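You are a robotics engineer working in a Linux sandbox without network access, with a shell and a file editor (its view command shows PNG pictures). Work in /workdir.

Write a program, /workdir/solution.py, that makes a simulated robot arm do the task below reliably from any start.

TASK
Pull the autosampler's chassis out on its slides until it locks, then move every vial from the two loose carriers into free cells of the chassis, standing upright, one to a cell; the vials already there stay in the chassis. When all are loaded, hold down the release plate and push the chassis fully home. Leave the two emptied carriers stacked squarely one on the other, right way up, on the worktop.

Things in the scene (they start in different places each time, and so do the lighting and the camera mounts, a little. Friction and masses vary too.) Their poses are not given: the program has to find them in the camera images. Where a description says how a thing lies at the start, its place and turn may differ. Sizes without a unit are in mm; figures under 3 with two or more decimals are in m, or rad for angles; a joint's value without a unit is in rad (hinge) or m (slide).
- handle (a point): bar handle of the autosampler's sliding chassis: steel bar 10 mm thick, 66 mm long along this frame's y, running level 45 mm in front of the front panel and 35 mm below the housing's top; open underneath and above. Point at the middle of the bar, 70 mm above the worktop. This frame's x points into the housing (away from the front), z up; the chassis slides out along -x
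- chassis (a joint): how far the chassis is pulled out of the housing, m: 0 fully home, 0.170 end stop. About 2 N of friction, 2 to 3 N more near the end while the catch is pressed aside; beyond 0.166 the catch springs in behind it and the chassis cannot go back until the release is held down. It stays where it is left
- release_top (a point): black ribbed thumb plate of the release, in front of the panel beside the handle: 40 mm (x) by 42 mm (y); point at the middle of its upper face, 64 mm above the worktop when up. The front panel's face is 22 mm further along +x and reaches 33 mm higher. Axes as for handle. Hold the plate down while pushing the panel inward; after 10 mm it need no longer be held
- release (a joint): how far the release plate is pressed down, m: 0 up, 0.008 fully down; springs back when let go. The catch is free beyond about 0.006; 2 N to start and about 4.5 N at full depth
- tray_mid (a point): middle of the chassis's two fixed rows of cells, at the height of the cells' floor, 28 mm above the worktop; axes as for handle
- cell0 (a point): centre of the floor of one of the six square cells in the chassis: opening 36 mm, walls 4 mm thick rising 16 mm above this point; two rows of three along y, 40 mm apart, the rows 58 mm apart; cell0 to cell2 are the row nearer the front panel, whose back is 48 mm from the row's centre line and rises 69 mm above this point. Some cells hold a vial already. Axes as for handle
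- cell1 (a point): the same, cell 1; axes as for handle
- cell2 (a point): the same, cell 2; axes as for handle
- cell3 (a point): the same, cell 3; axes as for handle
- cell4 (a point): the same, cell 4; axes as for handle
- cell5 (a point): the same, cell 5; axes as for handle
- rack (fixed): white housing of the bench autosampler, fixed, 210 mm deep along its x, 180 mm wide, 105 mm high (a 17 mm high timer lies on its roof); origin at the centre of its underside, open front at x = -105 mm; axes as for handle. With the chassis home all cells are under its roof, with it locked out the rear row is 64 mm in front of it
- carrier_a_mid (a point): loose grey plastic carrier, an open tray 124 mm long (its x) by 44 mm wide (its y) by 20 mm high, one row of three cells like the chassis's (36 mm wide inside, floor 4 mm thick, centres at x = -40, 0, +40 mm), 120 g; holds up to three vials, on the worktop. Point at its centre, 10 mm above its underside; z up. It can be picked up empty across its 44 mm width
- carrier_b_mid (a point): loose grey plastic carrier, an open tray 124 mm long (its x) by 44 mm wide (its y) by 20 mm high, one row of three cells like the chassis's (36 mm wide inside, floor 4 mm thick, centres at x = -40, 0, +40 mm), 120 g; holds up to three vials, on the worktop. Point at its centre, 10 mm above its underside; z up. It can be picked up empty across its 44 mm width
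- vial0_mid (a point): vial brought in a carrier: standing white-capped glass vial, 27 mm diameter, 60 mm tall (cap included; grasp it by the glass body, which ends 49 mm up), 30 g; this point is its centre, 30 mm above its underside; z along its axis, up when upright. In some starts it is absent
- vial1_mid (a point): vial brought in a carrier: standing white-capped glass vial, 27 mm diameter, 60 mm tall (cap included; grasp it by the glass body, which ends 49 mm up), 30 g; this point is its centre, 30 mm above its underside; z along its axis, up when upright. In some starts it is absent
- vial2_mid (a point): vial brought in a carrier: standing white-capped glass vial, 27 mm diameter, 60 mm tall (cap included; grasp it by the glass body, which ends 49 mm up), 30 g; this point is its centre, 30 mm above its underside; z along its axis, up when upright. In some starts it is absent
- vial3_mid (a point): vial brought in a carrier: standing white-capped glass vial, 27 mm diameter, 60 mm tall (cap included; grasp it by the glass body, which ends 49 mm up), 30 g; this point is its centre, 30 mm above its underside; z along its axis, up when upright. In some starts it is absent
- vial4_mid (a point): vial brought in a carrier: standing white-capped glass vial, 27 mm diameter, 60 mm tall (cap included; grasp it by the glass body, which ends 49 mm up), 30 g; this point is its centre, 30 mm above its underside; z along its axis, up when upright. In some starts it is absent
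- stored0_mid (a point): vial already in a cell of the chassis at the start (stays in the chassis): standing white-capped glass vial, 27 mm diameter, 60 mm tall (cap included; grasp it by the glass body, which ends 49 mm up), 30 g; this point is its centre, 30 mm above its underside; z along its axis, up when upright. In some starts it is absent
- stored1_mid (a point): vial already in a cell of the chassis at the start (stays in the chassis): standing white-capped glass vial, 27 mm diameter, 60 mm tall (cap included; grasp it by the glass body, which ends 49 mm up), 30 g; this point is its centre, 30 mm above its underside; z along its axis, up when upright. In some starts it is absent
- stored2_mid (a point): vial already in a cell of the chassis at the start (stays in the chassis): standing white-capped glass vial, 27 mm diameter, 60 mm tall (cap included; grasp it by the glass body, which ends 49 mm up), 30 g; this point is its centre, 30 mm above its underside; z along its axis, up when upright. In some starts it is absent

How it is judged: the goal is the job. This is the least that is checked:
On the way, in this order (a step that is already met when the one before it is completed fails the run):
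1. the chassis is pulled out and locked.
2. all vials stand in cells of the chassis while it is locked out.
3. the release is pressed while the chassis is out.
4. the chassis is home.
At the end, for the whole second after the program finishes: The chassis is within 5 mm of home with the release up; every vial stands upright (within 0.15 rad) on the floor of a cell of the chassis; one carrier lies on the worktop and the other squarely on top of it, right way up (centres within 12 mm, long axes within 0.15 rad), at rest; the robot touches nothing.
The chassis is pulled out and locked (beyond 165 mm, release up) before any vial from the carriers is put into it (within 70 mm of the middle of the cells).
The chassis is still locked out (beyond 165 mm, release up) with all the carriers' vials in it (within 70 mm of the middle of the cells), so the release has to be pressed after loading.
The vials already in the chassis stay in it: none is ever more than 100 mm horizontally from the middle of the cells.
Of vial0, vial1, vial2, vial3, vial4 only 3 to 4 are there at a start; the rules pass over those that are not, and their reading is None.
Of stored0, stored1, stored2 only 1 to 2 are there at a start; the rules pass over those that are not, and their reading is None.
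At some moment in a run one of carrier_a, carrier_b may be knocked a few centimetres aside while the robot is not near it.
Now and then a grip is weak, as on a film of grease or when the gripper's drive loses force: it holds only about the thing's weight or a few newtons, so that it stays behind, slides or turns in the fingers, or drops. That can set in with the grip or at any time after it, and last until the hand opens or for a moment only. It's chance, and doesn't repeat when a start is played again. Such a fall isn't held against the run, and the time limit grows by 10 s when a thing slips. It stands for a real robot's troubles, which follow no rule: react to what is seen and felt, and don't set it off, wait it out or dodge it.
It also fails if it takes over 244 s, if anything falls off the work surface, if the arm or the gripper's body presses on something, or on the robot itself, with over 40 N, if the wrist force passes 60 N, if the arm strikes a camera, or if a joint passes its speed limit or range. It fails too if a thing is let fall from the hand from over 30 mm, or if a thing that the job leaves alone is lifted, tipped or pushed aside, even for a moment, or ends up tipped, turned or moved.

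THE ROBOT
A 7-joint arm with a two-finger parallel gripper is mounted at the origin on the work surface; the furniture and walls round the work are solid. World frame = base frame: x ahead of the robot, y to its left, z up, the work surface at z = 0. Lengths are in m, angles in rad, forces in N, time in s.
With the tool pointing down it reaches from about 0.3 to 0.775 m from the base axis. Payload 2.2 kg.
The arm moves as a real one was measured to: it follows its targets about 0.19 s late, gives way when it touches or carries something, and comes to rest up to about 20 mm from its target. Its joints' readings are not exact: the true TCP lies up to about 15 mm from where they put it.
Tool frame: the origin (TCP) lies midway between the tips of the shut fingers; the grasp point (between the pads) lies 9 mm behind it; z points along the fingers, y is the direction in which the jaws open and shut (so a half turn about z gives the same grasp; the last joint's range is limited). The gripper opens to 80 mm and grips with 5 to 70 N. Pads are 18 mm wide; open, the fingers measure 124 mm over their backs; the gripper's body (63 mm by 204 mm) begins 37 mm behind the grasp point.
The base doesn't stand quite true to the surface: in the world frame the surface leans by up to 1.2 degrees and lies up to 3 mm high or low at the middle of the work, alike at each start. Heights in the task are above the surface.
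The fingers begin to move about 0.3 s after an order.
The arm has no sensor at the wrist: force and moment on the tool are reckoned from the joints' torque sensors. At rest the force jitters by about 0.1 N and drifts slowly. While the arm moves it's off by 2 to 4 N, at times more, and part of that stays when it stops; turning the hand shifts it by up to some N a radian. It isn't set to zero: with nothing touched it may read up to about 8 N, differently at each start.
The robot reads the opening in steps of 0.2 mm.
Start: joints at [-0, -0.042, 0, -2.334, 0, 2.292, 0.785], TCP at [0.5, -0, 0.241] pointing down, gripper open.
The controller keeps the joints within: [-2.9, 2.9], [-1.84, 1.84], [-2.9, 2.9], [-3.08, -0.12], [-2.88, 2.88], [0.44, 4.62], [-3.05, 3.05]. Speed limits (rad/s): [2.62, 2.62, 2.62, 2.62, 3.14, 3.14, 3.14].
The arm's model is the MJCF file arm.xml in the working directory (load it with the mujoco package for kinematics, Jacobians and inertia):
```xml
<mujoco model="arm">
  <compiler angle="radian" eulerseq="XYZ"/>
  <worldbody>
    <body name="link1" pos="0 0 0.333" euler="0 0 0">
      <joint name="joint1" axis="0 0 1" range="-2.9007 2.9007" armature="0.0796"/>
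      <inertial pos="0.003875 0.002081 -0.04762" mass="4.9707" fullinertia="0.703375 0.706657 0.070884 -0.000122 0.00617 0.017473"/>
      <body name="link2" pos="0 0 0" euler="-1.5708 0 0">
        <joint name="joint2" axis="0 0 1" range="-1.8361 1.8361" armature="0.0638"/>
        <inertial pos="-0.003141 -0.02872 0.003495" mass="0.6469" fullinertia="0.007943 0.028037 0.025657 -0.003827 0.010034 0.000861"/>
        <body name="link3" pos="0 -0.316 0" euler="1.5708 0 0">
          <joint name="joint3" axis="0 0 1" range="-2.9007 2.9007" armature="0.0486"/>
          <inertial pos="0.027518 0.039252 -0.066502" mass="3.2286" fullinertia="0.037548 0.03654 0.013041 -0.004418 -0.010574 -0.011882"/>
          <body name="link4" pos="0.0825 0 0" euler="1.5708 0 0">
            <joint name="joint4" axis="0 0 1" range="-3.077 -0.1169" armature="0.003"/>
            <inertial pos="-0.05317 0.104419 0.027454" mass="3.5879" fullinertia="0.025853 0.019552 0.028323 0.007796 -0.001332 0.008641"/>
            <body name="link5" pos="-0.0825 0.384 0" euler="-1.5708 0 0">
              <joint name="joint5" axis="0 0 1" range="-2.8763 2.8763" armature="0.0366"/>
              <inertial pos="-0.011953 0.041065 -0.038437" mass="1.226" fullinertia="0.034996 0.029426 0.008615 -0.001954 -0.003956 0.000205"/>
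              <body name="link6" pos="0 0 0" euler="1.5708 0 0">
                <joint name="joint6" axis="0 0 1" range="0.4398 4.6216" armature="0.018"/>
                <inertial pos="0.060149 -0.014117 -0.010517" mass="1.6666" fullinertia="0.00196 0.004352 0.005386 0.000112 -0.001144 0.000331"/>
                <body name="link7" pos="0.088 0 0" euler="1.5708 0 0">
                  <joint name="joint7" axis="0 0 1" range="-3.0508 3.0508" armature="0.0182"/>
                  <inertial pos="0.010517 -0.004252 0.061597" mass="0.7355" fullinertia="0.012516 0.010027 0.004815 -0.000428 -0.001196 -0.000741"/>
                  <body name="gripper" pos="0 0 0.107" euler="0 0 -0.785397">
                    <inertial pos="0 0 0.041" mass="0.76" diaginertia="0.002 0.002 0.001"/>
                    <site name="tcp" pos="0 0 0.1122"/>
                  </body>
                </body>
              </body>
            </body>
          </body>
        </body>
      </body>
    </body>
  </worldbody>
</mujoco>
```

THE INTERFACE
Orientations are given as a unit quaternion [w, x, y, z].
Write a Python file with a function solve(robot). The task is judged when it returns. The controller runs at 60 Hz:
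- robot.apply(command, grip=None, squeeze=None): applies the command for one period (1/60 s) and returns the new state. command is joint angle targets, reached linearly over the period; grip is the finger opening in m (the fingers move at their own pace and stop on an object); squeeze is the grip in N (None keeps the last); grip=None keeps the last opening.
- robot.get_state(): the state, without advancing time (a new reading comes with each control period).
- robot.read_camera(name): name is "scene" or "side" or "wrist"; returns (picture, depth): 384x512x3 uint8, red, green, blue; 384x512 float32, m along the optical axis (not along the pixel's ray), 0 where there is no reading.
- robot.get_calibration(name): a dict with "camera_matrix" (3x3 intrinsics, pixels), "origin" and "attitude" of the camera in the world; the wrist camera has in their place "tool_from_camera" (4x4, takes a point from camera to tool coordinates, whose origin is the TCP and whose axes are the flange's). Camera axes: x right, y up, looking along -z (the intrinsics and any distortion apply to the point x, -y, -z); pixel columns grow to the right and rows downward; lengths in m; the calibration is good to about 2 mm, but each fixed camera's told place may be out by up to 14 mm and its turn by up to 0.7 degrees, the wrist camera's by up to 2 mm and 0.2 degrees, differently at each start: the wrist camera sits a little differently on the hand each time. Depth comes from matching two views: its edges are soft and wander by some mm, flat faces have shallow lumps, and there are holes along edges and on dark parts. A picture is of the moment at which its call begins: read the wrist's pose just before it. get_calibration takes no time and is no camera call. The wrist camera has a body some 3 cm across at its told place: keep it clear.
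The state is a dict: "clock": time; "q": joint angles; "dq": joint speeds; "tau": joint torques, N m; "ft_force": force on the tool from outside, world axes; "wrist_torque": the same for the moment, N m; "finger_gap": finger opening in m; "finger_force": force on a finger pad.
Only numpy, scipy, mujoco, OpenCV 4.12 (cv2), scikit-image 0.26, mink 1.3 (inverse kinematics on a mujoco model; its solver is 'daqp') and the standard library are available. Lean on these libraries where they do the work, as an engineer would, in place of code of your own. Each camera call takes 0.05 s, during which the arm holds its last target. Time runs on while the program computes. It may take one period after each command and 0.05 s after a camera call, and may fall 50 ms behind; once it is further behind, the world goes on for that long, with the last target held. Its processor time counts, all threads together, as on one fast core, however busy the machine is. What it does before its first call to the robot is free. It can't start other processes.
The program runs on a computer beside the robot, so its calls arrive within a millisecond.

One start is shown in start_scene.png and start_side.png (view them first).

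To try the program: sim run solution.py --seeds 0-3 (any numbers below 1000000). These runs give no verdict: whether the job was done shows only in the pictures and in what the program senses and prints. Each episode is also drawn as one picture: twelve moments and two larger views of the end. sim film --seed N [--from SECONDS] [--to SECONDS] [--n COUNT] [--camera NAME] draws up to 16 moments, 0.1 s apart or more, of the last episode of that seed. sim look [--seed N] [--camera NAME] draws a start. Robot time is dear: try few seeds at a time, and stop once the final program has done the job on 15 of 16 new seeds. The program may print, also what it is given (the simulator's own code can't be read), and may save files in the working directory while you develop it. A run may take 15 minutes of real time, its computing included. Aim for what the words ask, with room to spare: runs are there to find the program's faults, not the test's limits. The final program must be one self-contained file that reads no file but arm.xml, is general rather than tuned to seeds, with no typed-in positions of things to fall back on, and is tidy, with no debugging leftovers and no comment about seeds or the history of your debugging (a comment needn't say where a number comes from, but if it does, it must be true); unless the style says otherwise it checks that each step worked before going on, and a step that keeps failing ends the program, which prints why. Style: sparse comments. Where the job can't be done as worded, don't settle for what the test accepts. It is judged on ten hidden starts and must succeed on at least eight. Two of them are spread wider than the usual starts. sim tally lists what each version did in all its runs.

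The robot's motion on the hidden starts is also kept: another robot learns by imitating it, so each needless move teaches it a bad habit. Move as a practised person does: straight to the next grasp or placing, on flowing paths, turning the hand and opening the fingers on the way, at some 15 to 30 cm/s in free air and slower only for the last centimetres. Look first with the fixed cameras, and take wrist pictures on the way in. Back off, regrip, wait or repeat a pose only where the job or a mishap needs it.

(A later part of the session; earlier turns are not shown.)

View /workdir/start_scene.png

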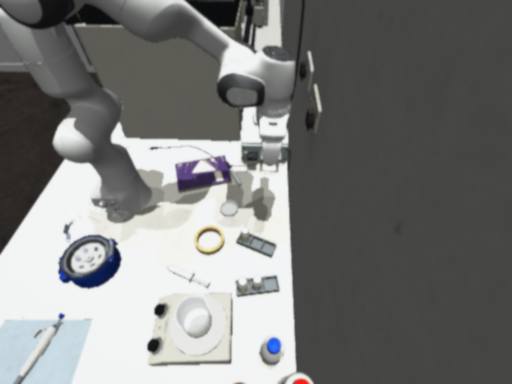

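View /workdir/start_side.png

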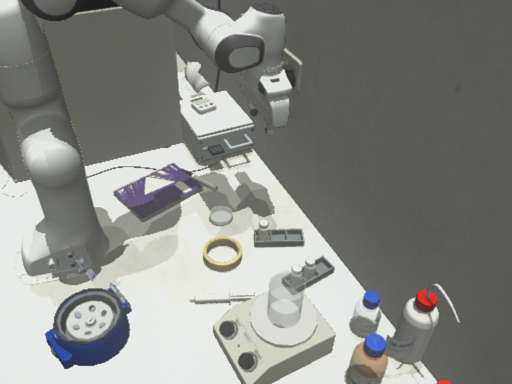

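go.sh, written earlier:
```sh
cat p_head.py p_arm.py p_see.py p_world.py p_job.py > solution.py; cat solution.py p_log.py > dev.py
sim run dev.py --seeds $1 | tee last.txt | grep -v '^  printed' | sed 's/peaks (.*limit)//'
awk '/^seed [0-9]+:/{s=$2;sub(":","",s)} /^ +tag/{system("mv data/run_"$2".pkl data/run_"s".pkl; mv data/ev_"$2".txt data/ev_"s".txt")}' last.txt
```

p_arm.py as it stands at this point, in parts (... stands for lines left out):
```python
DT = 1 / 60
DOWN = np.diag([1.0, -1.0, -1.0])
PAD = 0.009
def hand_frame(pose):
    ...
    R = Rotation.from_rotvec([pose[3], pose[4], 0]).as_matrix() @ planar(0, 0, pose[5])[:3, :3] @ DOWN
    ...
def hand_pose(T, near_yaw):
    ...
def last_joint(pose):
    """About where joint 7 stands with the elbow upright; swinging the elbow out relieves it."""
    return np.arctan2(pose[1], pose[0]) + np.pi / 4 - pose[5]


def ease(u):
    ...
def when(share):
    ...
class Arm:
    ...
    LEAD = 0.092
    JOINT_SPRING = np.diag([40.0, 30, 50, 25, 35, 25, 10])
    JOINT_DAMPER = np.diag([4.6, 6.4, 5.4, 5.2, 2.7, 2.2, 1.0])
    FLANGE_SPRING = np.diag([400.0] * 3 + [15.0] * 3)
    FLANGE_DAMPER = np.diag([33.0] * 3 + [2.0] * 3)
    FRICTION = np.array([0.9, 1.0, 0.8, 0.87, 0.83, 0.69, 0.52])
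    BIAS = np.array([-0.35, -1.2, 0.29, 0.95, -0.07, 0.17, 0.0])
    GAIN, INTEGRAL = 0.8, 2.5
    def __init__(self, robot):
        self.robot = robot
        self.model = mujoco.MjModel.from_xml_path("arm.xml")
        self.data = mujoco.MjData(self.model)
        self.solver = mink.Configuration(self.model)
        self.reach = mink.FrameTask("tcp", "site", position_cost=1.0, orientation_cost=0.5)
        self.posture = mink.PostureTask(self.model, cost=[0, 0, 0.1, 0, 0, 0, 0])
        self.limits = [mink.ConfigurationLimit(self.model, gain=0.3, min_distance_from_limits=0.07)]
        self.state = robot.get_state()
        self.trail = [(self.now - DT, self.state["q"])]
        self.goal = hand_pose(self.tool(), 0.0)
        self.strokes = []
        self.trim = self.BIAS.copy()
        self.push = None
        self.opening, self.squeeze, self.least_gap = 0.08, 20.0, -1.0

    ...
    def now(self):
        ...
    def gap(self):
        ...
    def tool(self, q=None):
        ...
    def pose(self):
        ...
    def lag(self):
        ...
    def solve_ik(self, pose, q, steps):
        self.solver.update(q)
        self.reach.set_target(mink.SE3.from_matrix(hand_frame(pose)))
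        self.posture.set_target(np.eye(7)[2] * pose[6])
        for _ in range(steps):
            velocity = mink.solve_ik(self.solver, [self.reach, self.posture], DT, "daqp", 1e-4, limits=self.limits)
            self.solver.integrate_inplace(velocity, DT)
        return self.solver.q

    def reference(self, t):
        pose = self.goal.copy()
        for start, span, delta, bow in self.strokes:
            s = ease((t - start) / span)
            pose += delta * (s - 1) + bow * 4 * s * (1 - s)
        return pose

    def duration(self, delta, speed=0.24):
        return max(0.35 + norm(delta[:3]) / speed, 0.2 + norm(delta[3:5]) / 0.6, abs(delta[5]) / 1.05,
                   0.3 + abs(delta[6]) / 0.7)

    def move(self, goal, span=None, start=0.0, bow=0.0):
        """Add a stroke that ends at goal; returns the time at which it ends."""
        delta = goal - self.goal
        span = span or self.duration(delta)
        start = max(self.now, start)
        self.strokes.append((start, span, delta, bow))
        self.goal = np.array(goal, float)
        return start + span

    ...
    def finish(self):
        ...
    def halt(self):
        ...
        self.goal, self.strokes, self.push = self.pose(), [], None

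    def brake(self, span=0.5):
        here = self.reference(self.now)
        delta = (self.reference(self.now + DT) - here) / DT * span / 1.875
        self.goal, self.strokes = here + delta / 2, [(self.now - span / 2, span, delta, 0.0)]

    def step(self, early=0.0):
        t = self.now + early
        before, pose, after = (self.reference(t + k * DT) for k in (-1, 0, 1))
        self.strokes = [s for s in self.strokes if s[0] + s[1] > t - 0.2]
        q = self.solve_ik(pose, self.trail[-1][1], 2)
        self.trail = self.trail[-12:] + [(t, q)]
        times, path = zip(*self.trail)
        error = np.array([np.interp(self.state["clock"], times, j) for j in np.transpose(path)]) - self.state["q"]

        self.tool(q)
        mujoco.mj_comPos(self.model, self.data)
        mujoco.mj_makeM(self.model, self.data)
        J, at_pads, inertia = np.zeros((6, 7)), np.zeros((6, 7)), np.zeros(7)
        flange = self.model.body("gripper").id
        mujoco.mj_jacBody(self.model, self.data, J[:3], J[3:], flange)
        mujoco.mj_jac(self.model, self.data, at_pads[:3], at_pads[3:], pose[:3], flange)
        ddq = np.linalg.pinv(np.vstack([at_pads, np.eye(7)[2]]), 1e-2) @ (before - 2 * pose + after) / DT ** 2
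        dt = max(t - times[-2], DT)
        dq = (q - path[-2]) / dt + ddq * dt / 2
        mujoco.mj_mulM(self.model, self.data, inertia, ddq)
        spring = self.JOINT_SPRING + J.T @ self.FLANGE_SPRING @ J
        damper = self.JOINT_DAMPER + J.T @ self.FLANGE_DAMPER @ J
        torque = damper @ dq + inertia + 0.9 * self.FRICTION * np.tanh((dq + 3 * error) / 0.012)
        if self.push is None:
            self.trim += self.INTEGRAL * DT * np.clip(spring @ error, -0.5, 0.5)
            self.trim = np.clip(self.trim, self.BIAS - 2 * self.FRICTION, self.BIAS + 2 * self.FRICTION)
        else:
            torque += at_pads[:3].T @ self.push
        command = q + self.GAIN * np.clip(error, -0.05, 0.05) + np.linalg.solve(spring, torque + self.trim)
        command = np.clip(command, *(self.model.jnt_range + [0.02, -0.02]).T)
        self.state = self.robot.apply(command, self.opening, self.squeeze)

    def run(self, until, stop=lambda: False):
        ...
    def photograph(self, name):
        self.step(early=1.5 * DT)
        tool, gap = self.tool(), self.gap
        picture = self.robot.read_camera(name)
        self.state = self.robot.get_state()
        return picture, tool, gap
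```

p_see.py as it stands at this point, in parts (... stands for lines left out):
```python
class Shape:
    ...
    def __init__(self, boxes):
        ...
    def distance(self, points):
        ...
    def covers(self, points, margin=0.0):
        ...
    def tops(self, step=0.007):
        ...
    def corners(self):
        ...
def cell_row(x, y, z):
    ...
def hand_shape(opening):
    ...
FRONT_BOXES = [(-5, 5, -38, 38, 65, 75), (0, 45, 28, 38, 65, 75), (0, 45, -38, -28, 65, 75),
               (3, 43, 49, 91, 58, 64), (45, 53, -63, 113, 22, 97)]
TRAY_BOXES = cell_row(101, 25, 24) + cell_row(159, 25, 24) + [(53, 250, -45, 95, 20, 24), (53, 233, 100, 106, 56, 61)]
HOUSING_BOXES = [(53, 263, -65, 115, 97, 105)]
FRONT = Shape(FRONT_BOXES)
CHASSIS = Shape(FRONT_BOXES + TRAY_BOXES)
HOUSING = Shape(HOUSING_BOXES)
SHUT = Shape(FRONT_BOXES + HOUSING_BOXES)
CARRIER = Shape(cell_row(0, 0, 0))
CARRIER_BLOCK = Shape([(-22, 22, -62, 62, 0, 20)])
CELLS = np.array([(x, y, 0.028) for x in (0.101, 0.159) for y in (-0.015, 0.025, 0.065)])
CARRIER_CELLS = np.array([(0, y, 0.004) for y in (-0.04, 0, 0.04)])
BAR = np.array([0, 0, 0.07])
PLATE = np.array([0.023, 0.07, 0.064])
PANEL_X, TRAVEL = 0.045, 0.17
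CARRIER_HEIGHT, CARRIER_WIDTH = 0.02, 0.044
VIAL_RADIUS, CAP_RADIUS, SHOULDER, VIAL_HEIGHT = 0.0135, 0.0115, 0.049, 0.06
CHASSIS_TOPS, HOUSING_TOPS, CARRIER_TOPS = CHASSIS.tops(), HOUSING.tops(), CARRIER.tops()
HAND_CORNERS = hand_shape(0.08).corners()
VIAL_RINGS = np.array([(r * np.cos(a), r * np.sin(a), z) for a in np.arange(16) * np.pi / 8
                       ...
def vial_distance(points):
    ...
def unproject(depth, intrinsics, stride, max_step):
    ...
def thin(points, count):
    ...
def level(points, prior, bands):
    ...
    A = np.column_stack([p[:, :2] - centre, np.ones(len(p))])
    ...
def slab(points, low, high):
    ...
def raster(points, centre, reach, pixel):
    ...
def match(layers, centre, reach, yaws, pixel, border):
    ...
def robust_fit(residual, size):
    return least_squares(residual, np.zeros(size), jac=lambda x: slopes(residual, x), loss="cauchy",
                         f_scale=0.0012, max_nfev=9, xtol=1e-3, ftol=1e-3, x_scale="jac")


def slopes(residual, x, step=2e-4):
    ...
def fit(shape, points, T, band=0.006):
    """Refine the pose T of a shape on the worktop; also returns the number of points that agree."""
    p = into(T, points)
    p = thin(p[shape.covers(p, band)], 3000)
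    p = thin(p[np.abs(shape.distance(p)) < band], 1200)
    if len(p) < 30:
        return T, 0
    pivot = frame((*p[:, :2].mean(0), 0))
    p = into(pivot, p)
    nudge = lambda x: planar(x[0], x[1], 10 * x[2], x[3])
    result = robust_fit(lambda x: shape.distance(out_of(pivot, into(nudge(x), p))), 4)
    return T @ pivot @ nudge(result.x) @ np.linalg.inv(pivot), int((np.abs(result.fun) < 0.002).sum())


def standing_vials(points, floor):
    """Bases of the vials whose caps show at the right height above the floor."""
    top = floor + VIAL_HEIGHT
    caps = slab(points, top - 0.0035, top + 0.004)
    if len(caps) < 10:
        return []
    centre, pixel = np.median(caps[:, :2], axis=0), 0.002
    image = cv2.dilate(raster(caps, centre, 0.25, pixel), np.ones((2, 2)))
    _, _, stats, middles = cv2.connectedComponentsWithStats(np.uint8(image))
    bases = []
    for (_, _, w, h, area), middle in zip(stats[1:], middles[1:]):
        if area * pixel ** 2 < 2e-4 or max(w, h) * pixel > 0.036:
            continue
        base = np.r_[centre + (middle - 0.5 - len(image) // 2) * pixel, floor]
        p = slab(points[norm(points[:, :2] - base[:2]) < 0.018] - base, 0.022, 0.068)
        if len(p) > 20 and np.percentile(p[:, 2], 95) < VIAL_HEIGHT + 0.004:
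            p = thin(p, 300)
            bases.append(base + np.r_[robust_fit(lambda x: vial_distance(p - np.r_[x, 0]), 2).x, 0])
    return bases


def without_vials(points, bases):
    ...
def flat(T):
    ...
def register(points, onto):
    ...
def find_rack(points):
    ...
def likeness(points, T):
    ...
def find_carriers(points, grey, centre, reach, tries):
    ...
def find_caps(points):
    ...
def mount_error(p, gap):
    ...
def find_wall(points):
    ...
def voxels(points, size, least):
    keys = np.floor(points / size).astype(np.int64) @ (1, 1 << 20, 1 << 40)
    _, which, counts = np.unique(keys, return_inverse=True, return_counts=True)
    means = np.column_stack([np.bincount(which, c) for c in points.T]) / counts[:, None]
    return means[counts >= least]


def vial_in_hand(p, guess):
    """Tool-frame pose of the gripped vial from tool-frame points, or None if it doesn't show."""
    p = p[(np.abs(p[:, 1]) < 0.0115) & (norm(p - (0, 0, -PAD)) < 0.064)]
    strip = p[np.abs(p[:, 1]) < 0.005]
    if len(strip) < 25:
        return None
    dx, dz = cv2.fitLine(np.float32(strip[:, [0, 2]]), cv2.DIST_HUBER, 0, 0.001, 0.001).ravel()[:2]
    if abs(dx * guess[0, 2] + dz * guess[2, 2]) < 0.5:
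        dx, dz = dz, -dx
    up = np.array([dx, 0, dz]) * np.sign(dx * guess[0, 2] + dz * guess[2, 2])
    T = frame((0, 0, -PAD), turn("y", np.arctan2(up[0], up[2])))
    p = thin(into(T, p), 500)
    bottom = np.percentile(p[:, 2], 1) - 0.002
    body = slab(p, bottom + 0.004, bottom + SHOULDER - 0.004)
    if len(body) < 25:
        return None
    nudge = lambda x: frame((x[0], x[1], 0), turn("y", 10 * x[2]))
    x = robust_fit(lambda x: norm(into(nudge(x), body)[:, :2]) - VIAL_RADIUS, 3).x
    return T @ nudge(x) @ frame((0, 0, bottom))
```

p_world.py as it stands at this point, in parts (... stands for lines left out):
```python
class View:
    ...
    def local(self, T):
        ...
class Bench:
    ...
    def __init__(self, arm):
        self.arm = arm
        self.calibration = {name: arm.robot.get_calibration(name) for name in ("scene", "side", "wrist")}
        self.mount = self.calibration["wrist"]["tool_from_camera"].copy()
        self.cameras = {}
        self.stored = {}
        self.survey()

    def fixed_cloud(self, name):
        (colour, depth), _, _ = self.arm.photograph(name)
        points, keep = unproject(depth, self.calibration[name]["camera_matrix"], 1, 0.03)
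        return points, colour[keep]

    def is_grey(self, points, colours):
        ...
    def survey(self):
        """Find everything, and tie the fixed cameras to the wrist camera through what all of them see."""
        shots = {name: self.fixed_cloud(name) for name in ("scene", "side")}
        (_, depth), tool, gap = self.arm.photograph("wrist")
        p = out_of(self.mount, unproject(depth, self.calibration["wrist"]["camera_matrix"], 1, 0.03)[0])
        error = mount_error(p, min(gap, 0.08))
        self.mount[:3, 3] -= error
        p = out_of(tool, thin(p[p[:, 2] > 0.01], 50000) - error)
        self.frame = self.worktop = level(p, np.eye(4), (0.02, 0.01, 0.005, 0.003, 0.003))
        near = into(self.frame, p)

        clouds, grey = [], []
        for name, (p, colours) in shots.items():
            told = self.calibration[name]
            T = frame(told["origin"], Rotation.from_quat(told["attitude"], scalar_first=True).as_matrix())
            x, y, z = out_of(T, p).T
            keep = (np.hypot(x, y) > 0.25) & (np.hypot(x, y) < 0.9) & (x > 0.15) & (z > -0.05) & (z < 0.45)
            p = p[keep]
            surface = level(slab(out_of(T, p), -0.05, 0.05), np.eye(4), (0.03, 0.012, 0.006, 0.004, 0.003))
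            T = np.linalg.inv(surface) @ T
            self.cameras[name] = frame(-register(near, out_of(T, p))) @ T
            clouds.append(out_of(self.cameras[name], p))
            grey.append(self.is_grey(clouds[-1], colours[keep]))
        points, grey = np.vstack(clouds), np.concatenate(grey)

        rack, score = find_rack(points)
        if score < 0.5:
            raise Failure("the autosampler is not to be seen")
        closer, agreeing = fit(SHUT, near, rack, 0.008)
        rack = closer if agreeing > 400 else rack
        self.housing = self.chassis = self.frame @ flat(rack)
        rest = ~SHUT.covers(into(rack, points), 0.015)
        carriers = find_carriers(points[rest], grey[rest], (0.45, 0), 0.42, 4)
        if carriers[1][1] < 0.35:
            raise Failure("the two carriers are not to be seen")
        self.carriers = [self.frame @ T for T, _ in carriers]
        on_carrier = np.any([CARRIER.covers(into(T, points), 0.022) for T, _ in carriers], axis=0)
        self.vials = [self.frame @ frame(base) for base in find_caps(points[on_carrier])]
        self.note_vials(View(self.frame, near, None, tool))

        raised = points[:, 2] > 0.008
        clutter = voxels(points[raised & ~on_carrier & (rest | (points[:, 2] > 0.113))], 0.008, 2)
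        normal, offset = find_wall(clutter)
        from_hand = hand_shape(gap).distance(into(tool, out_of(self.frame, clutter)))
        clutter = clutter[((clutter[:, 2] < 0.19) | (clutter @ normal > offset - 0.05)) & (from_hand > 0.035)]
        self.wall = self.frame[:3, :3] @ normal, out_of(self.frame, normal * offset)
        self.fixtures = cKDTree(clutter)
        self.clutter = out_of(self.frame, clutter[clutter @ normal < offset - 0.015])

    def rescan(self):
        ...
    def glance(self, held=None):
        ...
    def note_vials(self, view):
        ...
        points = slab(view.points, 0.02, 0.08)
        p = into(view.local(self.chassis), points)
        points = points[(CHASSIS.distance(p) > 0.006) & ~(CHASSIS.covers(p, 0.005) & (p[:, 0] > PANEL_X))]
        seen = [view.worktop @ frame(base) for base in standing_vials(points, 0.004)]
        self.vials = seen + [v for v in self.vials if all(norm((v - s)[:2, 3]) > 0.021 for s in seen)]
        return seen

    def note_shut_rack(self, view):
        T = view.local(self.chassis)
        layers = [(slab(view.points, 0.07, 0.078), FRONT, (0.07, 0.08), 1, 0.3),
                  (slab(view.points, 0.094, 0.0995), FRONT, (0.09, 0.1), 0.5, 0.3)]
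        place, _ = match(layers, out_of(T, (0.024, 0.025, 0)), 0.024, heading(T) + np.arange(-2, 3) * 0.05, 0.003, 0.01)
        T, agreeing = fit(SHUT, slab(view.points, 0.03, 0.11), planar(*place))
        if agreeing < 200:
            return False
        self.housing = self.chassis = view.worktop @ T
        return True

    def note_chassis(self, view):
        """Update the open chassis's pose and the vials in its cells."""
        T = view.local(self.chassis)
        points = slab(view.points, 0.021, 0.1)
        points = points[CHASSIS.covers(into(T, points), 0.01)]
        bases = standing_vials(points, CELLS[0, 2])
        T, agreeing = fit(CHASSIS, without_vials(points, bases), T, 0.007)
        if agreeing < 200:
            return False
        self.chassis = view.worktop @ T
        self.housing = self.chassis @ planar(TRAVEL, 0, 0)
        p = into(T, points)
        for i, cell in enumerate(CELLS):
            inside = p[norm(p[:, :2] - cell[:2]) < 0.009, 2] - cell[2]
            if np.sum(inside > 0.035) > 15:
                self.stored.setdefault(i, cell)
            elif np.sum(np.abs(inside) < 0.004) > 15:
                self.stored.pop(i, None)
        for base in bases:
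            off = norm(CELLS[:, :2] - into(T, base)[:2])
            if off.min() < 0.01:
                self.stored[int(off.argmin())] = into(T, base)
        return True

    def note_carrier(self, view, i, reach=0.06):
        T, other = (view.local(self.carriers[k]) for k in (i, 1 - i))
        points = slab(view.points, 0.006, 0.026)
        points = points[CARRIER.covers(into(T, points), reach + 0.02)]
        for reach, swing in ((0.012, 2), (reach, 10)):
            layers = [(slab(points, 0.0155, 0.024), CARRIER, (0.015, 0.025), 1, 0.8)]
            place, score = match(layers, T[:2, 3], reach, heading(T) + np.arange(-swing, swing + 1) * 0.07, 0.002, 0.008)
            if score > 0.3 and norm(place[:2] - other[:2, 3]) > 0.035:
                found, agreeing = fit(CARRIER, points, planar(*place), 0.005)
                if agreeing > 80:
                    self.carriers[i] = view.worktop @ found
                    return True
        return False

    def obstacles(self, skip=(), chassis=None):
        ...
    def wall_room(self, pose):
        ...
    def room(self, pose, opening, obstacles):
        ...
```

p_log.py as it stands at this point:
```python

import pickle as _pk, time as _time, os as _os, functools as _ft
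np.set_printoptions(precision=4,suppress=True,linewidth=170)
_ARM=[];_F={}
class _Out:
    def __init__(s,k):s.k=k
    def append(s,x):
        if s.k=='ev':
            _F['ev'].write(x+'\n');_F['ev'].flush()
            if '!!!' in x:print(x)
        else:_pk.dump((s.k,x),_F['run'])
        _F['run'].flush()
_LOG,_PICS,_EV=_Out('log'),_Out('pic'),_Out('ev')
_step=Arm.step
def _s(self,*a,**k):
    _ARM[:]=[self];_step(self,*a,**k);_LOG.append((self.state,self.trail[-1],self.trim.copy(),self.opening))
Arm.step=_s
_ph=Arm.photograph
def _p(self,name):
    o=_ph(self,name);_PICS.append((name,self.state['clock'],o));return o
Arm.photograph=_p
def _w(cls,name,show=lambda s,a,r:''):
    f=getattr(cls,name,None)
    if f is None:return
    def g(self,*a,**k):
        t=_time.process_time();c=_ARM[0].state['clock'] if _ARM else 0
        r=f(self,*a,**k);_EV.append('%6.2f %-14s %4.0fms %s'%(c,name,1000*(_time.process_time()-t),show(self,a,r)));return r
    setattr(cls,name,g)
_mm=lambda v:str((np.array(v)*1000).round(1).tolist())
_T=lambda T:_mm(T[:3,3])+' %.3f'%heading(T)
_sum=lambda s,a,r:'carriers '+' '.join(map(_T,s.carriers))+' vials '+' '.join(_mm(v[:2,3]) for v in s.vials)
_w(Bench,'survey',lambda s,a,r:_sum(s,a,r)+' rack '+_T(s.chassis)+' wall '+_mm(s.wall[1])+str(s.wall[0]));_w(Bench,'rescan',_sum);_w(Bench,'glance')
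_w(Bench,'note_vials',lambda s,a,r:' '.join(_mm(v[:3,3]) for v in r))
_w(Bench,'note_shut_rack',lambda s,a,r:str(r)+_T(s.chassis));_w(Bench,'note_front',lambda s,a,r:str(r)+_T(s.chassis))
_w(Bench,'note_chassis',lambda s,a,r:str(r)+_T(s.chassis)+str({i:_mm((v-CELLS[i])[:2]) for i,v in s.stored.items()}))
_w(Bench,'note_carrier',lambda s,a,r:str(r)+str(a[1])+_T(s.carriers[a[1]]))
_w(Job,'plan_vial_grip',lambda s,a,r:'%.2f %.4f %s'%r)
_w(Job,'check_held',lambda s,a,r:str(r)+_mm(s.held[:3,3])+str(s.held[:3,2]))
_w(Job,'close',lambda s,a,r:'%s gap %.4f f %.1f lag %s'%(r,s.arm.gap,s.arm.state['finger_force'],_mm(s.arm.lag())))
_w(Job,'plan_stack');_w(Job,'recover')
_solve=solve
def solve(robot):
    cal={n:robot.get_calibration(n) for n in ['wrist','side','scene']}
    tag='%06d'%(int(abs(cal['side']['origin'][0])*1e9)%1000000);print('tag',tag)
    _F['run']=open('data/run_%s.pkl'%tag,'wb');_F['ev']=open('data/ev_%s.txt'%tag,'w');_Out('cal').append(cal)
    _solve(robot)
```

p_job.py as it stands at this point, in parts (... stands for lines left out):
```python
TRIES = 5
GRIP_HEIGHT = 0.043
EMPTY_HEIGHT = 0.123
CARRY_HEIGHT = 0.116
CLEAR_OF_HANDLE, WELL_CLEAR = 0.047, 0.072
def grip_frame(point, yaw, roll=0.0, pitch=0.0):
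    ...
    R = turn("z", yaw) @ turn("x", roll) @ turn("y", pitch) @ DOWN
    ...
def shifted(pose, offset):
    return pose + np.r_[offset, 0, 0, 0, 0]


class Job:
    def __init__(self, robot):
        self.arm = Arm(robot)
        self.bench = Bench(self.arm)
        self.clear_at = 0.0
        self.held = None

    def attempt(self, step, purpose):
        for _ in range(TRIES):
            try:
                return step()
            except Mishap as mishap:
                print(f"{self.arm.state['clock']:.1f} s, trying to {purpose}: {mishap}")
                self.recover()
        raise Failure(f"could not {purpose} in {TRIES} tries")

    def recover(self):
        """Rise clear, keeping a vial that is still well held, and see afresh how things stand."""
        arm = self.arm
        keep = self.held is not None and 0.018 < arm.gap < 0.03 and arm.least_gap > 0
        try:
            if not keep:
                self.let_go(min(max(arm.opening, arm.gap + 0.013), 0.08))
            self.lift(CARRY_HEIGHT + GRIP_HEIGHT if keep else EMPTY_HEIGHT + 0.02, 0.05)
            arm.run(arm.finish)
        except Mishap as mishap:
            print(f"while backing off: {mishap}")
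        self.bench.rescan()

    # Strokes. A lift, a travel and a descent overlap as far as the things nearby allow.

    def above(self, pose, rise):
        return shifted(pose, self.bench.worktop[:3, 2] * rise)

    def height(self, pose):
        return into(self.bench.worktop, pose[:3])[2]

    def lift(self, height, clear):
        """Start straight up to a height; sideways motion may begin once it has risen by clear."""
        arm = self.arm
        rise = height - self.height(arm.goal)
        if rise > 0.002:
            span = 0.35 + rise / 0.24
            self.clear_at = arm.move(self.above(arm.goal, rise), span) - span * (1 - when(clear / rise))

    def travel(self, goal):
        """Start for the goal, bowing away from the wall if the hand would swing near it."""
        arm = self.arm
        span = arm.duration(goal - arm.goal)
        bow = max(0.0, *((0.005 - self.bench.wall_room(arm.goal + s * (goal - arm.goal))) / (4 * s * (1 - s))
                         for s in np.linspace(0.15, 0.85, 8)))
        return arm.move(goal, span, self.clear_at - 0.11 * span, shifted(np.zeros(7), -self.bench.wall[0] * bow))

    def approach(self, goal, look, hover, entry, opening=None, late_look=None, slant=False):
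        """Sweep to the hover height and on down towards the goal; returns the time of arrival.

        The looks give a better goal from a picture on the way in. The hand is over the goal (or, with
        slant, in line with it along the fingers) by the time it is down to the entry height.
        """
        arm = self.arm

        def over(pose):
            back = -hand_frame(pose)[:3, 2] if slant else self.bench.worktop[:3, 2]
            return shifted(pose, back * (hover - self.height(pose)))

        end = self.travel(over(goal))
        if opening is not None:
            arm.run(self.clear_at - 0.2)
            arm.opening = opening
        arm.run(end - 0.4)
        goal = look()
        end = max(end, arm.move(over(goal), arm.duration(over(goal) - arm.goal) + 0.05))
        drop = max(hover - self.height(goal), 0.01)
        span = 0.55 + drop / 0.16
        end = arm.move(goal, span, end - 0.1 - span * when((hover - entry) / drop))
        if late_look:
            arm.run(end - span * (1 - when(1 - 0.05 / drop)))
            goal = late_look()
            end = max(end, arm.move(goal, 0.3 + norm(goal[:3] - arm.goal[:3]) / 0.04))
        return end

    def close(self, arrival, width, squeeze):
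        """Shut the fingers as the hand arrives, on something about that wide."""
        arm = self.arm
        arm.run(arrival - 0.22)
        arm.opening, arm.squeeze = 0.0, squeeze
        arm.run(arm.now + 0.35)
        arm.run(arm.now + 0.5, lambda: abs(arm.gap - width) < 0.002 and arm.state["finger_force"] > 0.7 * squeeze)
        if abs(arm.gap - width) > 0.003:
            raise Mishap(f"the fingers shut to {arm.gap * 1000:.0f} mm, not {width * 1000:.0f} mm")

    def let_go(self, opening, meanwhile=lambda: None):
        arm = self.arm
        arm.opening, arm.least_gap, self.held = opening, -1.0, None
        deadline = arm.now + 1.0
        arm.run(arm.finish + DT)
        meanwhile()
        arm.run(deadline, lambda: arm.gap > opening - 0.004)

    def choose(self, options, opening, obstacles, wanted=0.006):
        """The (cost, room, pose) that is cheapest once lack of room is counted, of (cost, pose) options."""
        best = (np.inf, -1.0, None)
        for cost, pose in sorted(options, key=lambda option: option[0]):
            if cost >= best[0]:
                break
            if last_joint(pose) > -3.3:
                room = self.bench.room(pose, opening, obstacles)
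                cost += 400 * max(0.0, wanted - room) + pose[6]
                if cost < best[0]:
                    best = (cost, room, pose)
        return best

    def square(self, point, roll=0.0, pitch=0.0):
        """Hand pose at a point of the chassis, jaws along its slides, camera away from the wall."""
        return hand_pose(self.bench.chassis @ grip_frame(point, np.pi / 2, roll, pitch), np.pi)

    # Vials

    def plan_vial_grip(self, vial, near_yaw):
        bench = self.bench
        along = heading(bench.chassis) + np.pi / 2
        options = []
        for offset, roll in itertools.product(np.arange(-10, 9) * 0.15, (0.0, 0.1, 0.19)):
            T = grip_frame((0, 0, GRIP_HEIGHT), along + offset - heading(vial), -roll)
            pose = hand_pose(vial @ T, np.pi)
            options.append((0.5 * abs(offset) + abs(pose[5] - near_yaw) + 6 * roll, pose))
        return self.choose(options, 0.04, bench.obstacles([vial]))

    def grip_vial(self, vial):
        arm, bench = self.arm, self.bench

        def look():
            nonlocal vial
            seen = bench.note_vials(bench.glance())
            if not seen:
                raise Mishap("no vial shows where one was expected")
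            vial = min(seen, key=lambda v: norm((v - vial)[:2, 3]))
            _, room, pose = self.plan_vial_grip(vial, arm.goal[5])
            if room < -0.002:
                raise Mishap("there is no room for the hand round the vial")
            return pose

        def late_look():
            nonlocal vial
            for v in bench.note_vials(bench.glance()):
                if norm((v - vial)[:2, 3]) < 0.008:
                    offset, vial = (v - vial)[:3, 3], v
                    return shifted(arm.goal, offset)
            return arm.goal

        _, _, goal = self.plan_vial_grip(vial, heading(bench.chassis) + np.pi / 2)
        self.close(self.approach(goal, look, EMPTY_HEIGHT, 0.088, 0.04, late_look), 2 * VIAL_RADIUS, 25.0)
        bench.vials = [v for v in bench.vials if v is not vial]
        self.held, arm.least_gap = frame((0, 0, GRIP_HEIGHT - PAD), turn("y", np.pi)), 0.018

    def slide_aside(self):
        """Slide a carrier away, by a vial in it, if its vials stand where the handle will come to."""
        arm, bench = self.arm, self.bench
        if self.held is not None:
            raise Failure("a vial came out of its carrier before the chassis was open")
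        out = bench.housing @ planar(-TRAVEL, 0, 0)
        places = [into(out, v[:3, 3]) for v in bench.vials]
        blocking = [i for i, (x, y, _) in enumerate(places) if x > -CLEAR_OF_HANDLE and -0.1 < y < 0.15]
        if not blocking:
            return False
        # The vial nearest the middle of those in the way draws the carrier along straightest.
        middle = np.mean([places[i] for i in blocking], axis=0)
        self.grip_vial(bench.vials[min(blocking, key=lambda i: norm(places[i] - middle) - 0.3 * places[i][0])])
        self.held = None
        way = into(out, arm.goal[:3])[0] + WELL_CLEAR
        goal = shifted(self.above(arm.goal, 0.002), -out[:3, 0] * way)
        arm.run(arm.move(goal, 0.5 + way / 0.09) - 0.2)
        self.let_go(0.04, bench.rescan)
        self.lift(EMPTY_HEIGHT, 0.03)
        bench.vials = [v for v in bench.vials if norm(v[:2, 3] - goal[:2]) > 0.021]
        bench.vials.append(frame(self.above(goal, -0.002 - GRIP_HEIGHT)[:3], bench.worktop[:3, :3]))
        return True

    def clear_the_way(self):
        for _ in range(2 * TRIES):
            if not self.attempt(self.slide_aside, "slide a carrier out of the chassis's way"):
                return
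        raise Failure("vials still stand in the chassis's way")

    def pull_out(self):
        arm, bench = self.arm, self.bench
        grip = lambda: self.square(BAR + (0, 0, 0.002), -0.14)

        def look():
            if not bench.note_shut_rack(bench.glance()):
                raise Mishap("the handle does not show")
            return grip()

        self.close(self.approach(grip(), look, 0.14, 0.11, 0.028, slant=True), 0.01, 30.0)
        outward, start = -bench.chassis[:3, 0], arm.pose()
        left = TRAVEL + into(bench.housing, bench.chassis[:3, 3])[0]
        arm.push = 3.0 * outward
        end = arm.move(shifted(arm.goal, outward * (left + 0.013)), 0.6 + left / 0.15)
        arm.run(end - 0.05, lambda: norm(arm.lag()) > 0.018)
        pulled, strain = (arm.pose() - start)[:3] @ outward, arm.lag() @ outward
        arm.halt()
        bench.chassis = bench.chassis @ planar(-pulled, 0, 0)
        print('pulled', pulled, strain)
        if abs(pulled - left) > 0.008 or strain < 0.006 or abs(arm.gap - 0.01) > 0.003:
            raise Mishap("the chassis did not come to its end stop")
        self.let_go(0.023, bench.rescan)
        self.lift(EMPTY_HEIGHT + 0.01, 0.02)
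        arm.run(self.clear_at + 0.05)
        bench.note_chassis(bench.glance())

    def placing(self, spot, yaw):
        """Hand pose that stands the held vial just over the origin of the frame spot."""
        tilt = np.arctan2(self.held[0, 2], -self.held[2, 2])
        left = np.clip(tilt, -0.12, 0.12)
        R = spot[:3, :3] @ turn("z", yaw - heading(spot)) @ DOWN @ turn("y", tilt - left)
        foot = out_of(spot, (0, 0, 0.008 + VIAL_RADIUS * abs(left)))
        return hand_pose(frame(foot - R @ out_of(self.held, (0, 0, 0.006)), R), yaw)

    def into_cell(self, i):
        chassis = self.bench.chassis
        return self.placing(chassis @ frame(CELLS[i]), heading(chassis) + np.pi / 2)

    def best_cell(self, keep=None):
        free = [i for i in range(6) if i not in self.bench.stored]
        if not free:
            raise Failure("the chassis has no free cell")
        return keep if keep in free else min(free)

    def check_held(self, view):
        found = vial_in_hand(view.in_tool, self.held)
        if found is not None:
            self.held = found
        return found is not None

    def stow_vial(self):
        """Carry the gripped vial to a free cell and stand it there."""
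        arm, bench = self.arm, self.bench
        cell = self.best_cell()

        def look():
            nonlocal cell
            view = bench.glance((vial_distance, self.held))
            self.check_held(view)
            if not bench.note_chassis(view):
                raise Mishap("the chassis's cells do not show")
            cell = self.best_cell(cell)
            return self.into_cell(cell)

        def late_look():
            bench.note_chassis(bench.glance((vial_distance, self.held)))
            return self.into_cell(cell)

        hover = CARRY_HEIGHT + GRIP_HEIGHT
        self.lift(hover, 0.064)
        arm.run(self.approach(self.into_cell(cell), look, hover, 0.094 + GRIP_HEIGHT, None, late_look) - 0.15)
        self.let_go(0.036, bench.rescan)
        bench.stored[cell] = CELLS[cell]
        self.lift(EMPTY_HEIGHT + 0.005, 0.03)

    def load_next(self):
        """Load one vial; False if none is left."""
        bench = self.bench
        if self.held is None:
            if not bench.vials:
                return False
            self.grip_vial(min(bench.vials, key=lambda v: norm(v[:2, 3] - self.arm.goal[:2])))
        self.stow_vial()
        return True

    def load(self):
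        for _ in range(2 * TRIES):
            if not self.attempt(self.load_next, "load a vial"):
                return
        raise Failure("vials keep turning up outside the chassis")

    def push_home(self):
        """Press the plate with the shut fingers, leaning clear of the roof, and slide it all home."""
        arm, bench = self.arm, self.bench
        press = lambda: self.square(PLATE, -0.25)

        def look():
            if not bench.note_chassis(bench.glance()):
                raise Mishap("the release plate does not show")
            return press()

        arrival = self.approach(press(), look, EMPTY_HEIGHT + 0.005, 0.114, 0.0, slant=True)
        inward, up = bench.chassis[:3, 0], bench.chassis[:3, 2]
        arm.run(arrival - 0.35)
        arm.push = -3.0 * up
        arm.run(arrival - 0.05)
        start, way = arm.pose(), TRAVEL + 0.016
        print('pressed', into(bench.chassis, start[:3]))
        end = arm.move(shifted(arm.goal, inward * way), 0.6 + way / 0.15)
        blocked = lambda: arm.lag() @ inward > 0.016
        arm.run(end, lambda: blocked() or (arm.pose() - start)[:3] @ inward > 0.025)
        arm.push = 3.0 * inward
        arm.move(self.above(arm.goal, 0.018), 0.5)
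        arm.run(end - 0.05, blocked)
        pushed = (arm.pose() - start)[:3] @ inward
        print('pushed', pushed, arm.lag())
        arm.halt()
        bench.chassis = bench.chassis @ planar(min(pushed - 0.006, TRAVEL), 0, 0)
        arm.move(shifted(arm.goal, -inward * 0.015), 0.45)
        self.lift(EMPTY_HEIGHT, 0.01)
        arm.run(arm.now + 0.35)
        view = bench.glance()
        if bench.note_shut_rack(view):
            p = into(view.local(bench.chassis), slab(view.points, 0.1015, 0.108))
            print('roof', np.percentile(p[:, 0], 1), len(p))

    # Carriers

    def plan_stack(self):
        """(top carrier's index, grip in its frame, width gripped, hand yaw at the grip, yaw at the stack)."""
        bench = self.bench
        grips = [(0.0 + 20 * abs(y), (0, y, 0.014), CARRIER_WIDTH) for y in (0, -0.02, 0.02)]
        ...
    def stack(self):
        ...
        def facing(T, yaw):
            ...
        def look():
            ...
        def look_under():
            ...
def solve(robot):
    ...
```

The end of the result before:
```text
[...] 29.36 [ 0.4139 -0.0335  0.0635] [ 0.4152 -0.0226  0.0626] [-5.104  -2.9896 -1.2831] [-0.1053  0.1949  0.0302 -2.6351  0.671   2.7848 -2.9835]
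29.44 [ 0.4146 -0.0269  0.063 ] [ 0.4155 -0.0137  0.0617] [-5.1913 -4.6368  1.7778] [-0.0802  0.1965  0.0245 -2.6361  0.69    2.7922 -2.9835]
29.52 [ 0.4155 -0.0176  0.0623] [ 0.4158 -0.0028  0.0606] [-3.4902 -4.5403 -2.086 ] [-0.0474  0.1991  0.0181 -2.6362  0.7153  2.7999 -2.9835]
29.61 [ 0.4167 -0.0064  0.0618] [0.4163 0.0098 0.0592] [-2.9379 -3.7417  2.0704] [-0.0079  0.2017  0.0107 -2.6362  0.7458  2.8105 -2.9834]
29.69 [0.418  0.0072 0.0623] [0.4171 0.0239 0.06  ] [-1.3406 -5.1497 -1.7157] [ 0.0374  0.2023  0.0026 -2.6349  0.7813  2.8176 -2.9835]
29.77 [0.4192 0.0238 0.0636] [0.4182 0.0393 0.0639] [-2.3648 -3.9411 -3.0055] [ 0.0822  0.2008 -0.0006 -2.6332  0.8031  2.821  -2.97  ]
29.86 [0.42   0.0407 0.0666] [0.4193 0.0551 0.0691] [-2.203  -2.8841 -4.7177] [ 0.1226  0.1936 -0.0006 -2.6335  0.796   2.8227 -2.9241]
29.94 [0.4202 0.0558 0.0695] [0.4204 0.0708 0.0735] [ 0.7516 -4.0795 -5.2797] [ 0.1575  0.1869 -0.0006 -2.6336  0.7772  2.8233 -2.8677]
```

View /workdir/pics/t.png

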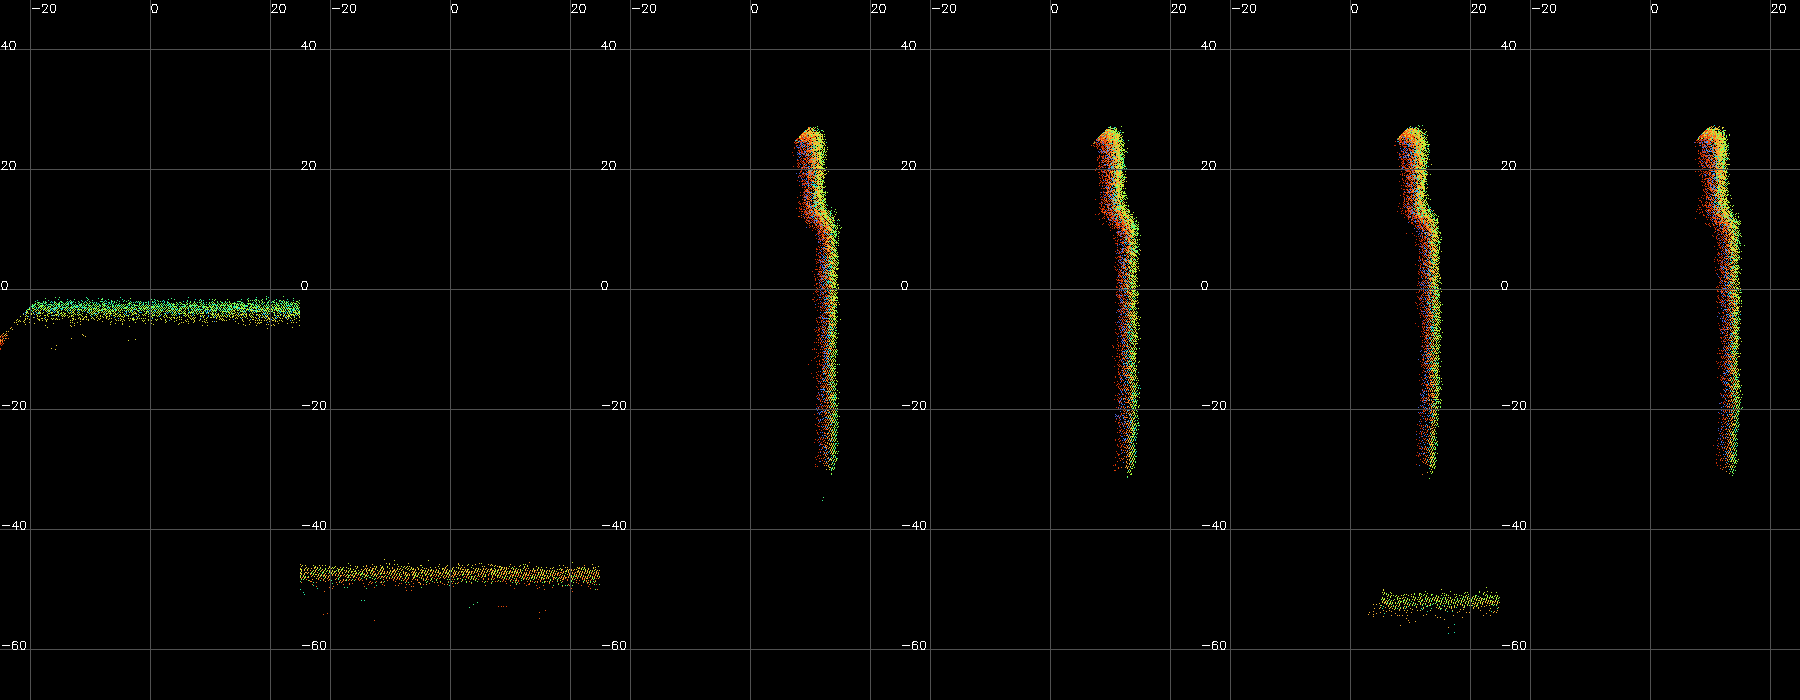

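```bash
cd /workdir; cat > ed.py <<'E'
def edit(f,*pairs):
    s=open(f).read()
    for a,b in zip(pairs[::2],pairs[1::2]):
        if isinstance(a,tuple):
            i=s.index(a[0]);j=s.index(a[1],i) if a[1] else len(s);s=s[:i]+b+s[j:]
        else:
            assert a in s,(f,a);s=s.replace(a,b)
    open(f,'w').write(s)
E
python - <<'E'
from ed import edit
edit('p_arm.py','''    return np.arctan2(pose[1], pose[0]) + np.pi / 4 - pose[5]''','''    sideways_lean = pose[3:5] @ pose[:2] / norm(pose[:2])
    return np.arctan2(pose[1], pose[0]) + np.pi / 4 - pose[5] - 2.4 * sideways_lean''',
"def duration(self, delta, speed=0.24)","def duration(self, delta)","/ speed, 0.2 + norm(delta[3:5]) / 0.6","/ 0.2, 0.3 + norm(delta[3:5]) / 0.35",
"        delta = goal - self.goal\n","        self.state = self.robot.get_state()\n        delta = goal - self.goal\n",
"    def step(self, early=0.0):\n","    def step(self, early=0.0):\n        self.state = self.robot.get_state()\n",
"cost=[0, 0, 0.1, 0","cost=[0, 0, 0.03, 0",'"daqp", 1e-4','"daqp", 1e-5')
edit('p_see.py',("def vial_in_hand",None),'''def vial_in_hand(p, guess):
    """Tool-frame pose of the gripped vial from tool-frame points, or None if it doesn't show."""
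    p = p[(np.abs(p[:, 1]) < 0.009) & (norm(p - (0, 0, -PAD)) < 0.065)]
    if len(p) < 60:
        return None
    ij = np.int32((p[:, [0, 2]] + 0.08) / 0.0015)
    image = np.zeros((110, 110), np.uint8)
    image[ij[:, 0], ij[:, 1]] = 1
    labels = cv2.connectedComponents(image)[1][ij[:, 0], ij[:, 1]]
    between_pads = labels[norm(p - (0, 0, -PAD)) < 0.026]
    if len(between_pads) < 20:
        return None
    p = thin(p[labels == np.bincount(between_pads).argmax()], 400)
    up = np.linalg.svd((p - p.mean(0))[:, [0, 2]], full_matrices=False)[2][0]
    up *= np.sign(up @ guess[[0, 2], 2])
    T = frame((0, 0, -PAD), turn("y", np.arctan2(*up)))
    q = into(T, p)
    side = np.median(q[:, 0])
    T = T @ frame((side - 0.012 * np.sign(side), 0, np.percentile(q[:, 2], 1) - 0.005))
    q = into(T, p)
    nudge = lambda x: frame((x[0], x[1], x[2] + 0.03), turn("y", 10 * x[3])) @ frame((0, 0, -0.03))
    result = robust_fit(lambda x: np.r_[vial_distance(into(nudge(x), q)), [x[2]] * 12], 4)
    return T @ nudge(result.x) if np.mean(np.abs(result.fun) < 0.002) > 0.7 else None

''',"max_nfev=9, xtol=1e-3, ftol=1e-3","max_nfev=7, xtol=1e-2, ftol=1e-2","band], 1200)","band], 700)","band)], 3000)","band)], 1500)",
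"            p = thin(p, 300)\n","            p = thin(p, 200)\n")
edit('p_world.py',"        self.stored = {}\n","        self.stored = {}\n        self.out = 0.0\n",
"    def fixed_cloud","    @property\n    def housing(self):\n        return self.chassis @ planar(self.out, 0, 0)\n\n    def slide(self, out):\n        self.chassis, self.out = self.housing @ planar(-out, 0, 0), out\n\n    def fixed_cloud",
"self.housing = self.chassis = ","self.chassis = ","        self.housing = self.chassis @ planar(TRAVEL, 0, 0)\n","",
"def note_shut_rack(self, view):","def note_front(self, view):","fit(SHUT, slab(view.points, 0.03, 0.11)","fit(SHUT if self.out < 0.003 else FRONT, slab(view.points, 0.03, 0.11)",
'''        T, agreeing = fit(CHASSIS, without_vials(points, bases), T, 0.007)
        if agreeing < 200:''','''        sample = np.vstack([thin(slab(points, 0.0, 0.031), 300), thin(slab(points, 0.031, 0.1), 1800)])
        T, agreeing = fit(CHASSIS, without_vials(sample, bases), T, 0.007)
        if agreeing < 150:''',
"    def note_carrier(",'''    def ajar(self, view):
        """How far the nearly shut chassis's panel stands out from home, or None if the view doesn't tell."""
        p = into(view.local(self.chassis), view.points)
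        p = p[SHUT.covers(p, -0.005)]
        roof, panel = slab(p, 0.1015, 0.109), slab(p, 0.094, 0.0995)
        if min(len(roof), len(panel)) < 40:
            return None
        return np.percentile(roof[:, 0], 1) - np.median(panel[:, 0]) - 0.005

    def note_carrier(''')
edit('p_job.py',"note_shut_rack","note_front","arm.run(end - 0.4)","arm.run(end - 0.33)",
("        left = TRAVEL + into","        self.let_go(0.023"),'''        left = TRAVEL - bench.out
        arm.push = 3.0 * outward
        end = arm.move(shifted(arm.goal, outward * left), 0.6 + left / 0.15)
        end = arm.move(shifted(arm.goal, outward * 0.013), 0.6, end - 0.35)
        arm.run(end - 0.05, lambda: norm(arm.lag()) > 0.018)
        pulled, strain = (arm.pose() - start)[:3] @ outward, arm.lag() @ outward
        arm.halt()
        print('pulled', pulled, strain)
        if abs(pulled - left) > 0.008 or strain < 0.006 or abs(arm.gap - 0.01) > 0.003:
            bench.slide(min(bench.out + pulled, TRAVEL))
            raise Mishap("the chassis did not come to its end stop")
        bench.slide(TRAVEL)
''',"        arm.run(self.clear_at + 0.05)\n        bench.note_chassis(bench.glance())\n","",
'''            bench.note_chassis(bench.glance((vial_distance, self.held)))
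''','''            view = bench.glance((vial_distance, self.held))
            self.check_held(view)
            bench.note_chassis(view)
''',
"self.square(PLATE, -0.25)","self.square(PLATE + (0, 0, 0.001), -0.22)","start, way = arm.pose(), TRAVEL + 0.016","start, way = arm.pose(), bench.out + 0.018",
"arm.move(self.above(arm.goal, 0.018), 0.5)","arm.move(self.above(arm.goal, 0.017), 0.6)",
("        bench.chassis = bench.chassis @ planar(min(pushed","    # Carriers"),'''        bench.slide(np.clip(bench.out - pushed + 0.006, 0.0, TRAVEL))
        arm.move(shifted(arm.goal, -inward * 0.015), 0.45)
        self.lift(EMPTY_HEIGHT, 0.01)
        arm.run(arm.now + 0.3)
        ajar = bench.ajar(bench.glance())
        print('ajar', ajar)
        if ajar is None or ajar > 0.003:
            raise Mishap("the chassis is not home")

''')
E
bash go.sh 4,26,27,35
```

```text
seed 4: ran (41.58 s, 0.9 s of it while the program computed)
  : {'wrist_N': 15.88, 'joint_speed': 0.65}
    tag 753331
    pulled 0.17242591678855235 0.009539464420443849
    pressed [0.0206 0.0709 0.0661]
    pushed 0.1814029024252771 [-0.0002  0.0084  0.0003]
    ajar 0.0005317470382889379
    stack 1 [0.    0.    0.005] 0.044 2.970796326794897 2.7707963267948967
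    stacked 541 0 [-0.0008  0.0004  0.0201] [-0.0008  0.0004  0.0201] -0.002612392736411673
seed 26: ran (43.81 s, 0.94 s of it while the program computed)
  : {'wrist_N': 12.05, 'joint_speed': 0.65}
    tag 877806
    pulled 0.1714346220228589 0.011053893943421442
    pressed [0.0214 0.0714 0.0658]
    pushed 0.1813656280203018 [-0.0009  0.0076  0.0001]
    ajar 0.0002922243568502002
    stack 0 [0.    0.    0.005] 0.044 3.170796326794896 3.170796326794896
    stacked 573 0 [-0.001   0.0009  0.0198] [-0.001   0.0009  0.0198] -0.001965932043090479
seed 27: stopped at 47.30 s: the program stopped with an error, or used up its computing time (47.3 s, 1.28 s of it while the program computed)
  : {'wrist_N': 19.51, 'joint_speed': 0.66}
    Traceback (most recent call last):
      File "/workdir/dev.py", line 826, in attempt
        return step()
      File "/workdir/dev.py", line 1175, in stack
        self.close(self.approach(pick(), look, 0.1, 0.05, width + 0.016, look), width, 35.0)
        ~~~~~~~~~~^^^^^^^^^^^^^^^^^^^^^^^^^^^^^^^^^^^^^^^^^^^^^^^^^^^^^^^^^^^^^^^^^^^^^^^^^^
      File "/workdir/dev.py", line 1224, in g
        r=f(self,*a,**k);_EV.append('%6.2f %-14s %4.0fms %s'%(c,name,1000*(_time.process_time()-t),show(self,a,r)));return r
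      File "/workdir/dev.py", line 902, in close
        arm.run(arm.now + 0.35)
        ~~~~~~~^^^^^^^^^^^^^^^^
      File "/workdir/dev.py", line 231, in run
        raise Mishap("the hand is blocked")
    program.Mishap: the hand is blocked
    
    During handling of the above exception, another exception occurred:
    
    Traceback (most recent call last):
      File "/workdir/dev.py", line 1243, in solve
        _solve(robot)
        ~~~~~~^^^^^^^
      File "/workdir/dev.py", line 1195, in solve
        job.attempt(job.stack, "stack the carriers")
        ~~~~~~~~~~~^^^^^^^^^^^^^^^^^^^^^^^^^^^^^^^^^
      File "/workdir/dev.py", line 829, in attempt
        self.recover()
        ~~~~~~~~~~~~^^
      File "/workdir/dev.py", line 1224, in g
        r=f(self,*a,**k);_EV.append('%6.2f %-14s %4.0fms %s'%(c,name,1000*(_time.process_time()-t),show(self,a,r)));return r
      File "/workdir/dev.py", line 843, in recover
        self.bench.rescan()
        ~~~~~~~~~~~~~~~~~^^
      File "/workdir/dev.py", line 1224, in g
        r=f(self,*a,**k);_EV.append('%6.2f %-14s %4.0fms %s'%(c,name,1000*(_time.process_time()-t),show(self,a,r)));return r
      File "/workdir/dev.py", line 672, in rescan
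        for name, (p, colours) in {name: self.fixed_cloud(name) for name in self.cameras}.items():
                                         ~~~~~~~~~~~~~~~~^^^^^^
      File "/workdir/dev.py", line 610, in fixed_cloud
        (colour, depth), _, _ = self.arm.photograph(name)
                                ~~~~~~~~~~~~~~~~~~~^^^^^^
      File "/workdir/dev.py", line 1217, in _p
        o=_ph(self,name);_PICS.append((name,self.state['clock'],o));return o
                         ~~~~~~~~~~~~^^^^^^^^^^^^^^^^^^^^^^^^^^^^^^
      File "/workdir/dev.py", line 1208, in append
        else:_pk.dump((s.k,x),_F['run'])
             ~~~~~~~~^^^^^^^^^^^^^^^^^^^
    OSError: [Errno 27] File too large
    tag 028060
    pulled 0.17191716192801249 0.010609227429792804
    pressed [0.0215 0.0709 0.0656]
    pushed 0.1808821580572424 [-0.0006  0.0081  0.0005]
    ajar 0.00021798431798962948
    stack 1 [0.    0.    0.005] 0.044 3.170796326794896 3.0707963267948966
    42.8 s, trying to stack the carriers: the hand is blocked
    stack 1 [0.    0.02  0.005] 0.044 3.0685864720383833 3.0903229686370066
    45.8 s, trying to stack the carriers: the hand is blocked
seed 35: ran (45.08 s, 1.11 s of it while the program computed)
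  : {'wrist_N': 13.62, 'joint_speed': 0.67}
    tag 996989
    pulled 0.1715460790729401 0.010620755156053685
    pressed [0.021  0.0716 0.0659]
    pushed 0.18189250336019658 [-0.0013  0.0074 -0.0002]
    ajar 0.000135595195456935
    stack 0 [0.    0.    0.005] 0.044 3.170796326794896 3.0707963267948966
    stacked 542 31 [-0.0011  0.0012  0.02  ] [-0.002   0.0005  0.02  ] -0.0009080712024653881
seed 4 drawn, picture: /workdir/pics/film_48_4.png
seed 26 drawn, picture: /workdir/pics/film_48_26.png
seed 27 drawn, picture: /workdir/pics/film_48_27.png
seed 35 drawn, picture: /workdir/pics/film_48_35.png
4 run
```

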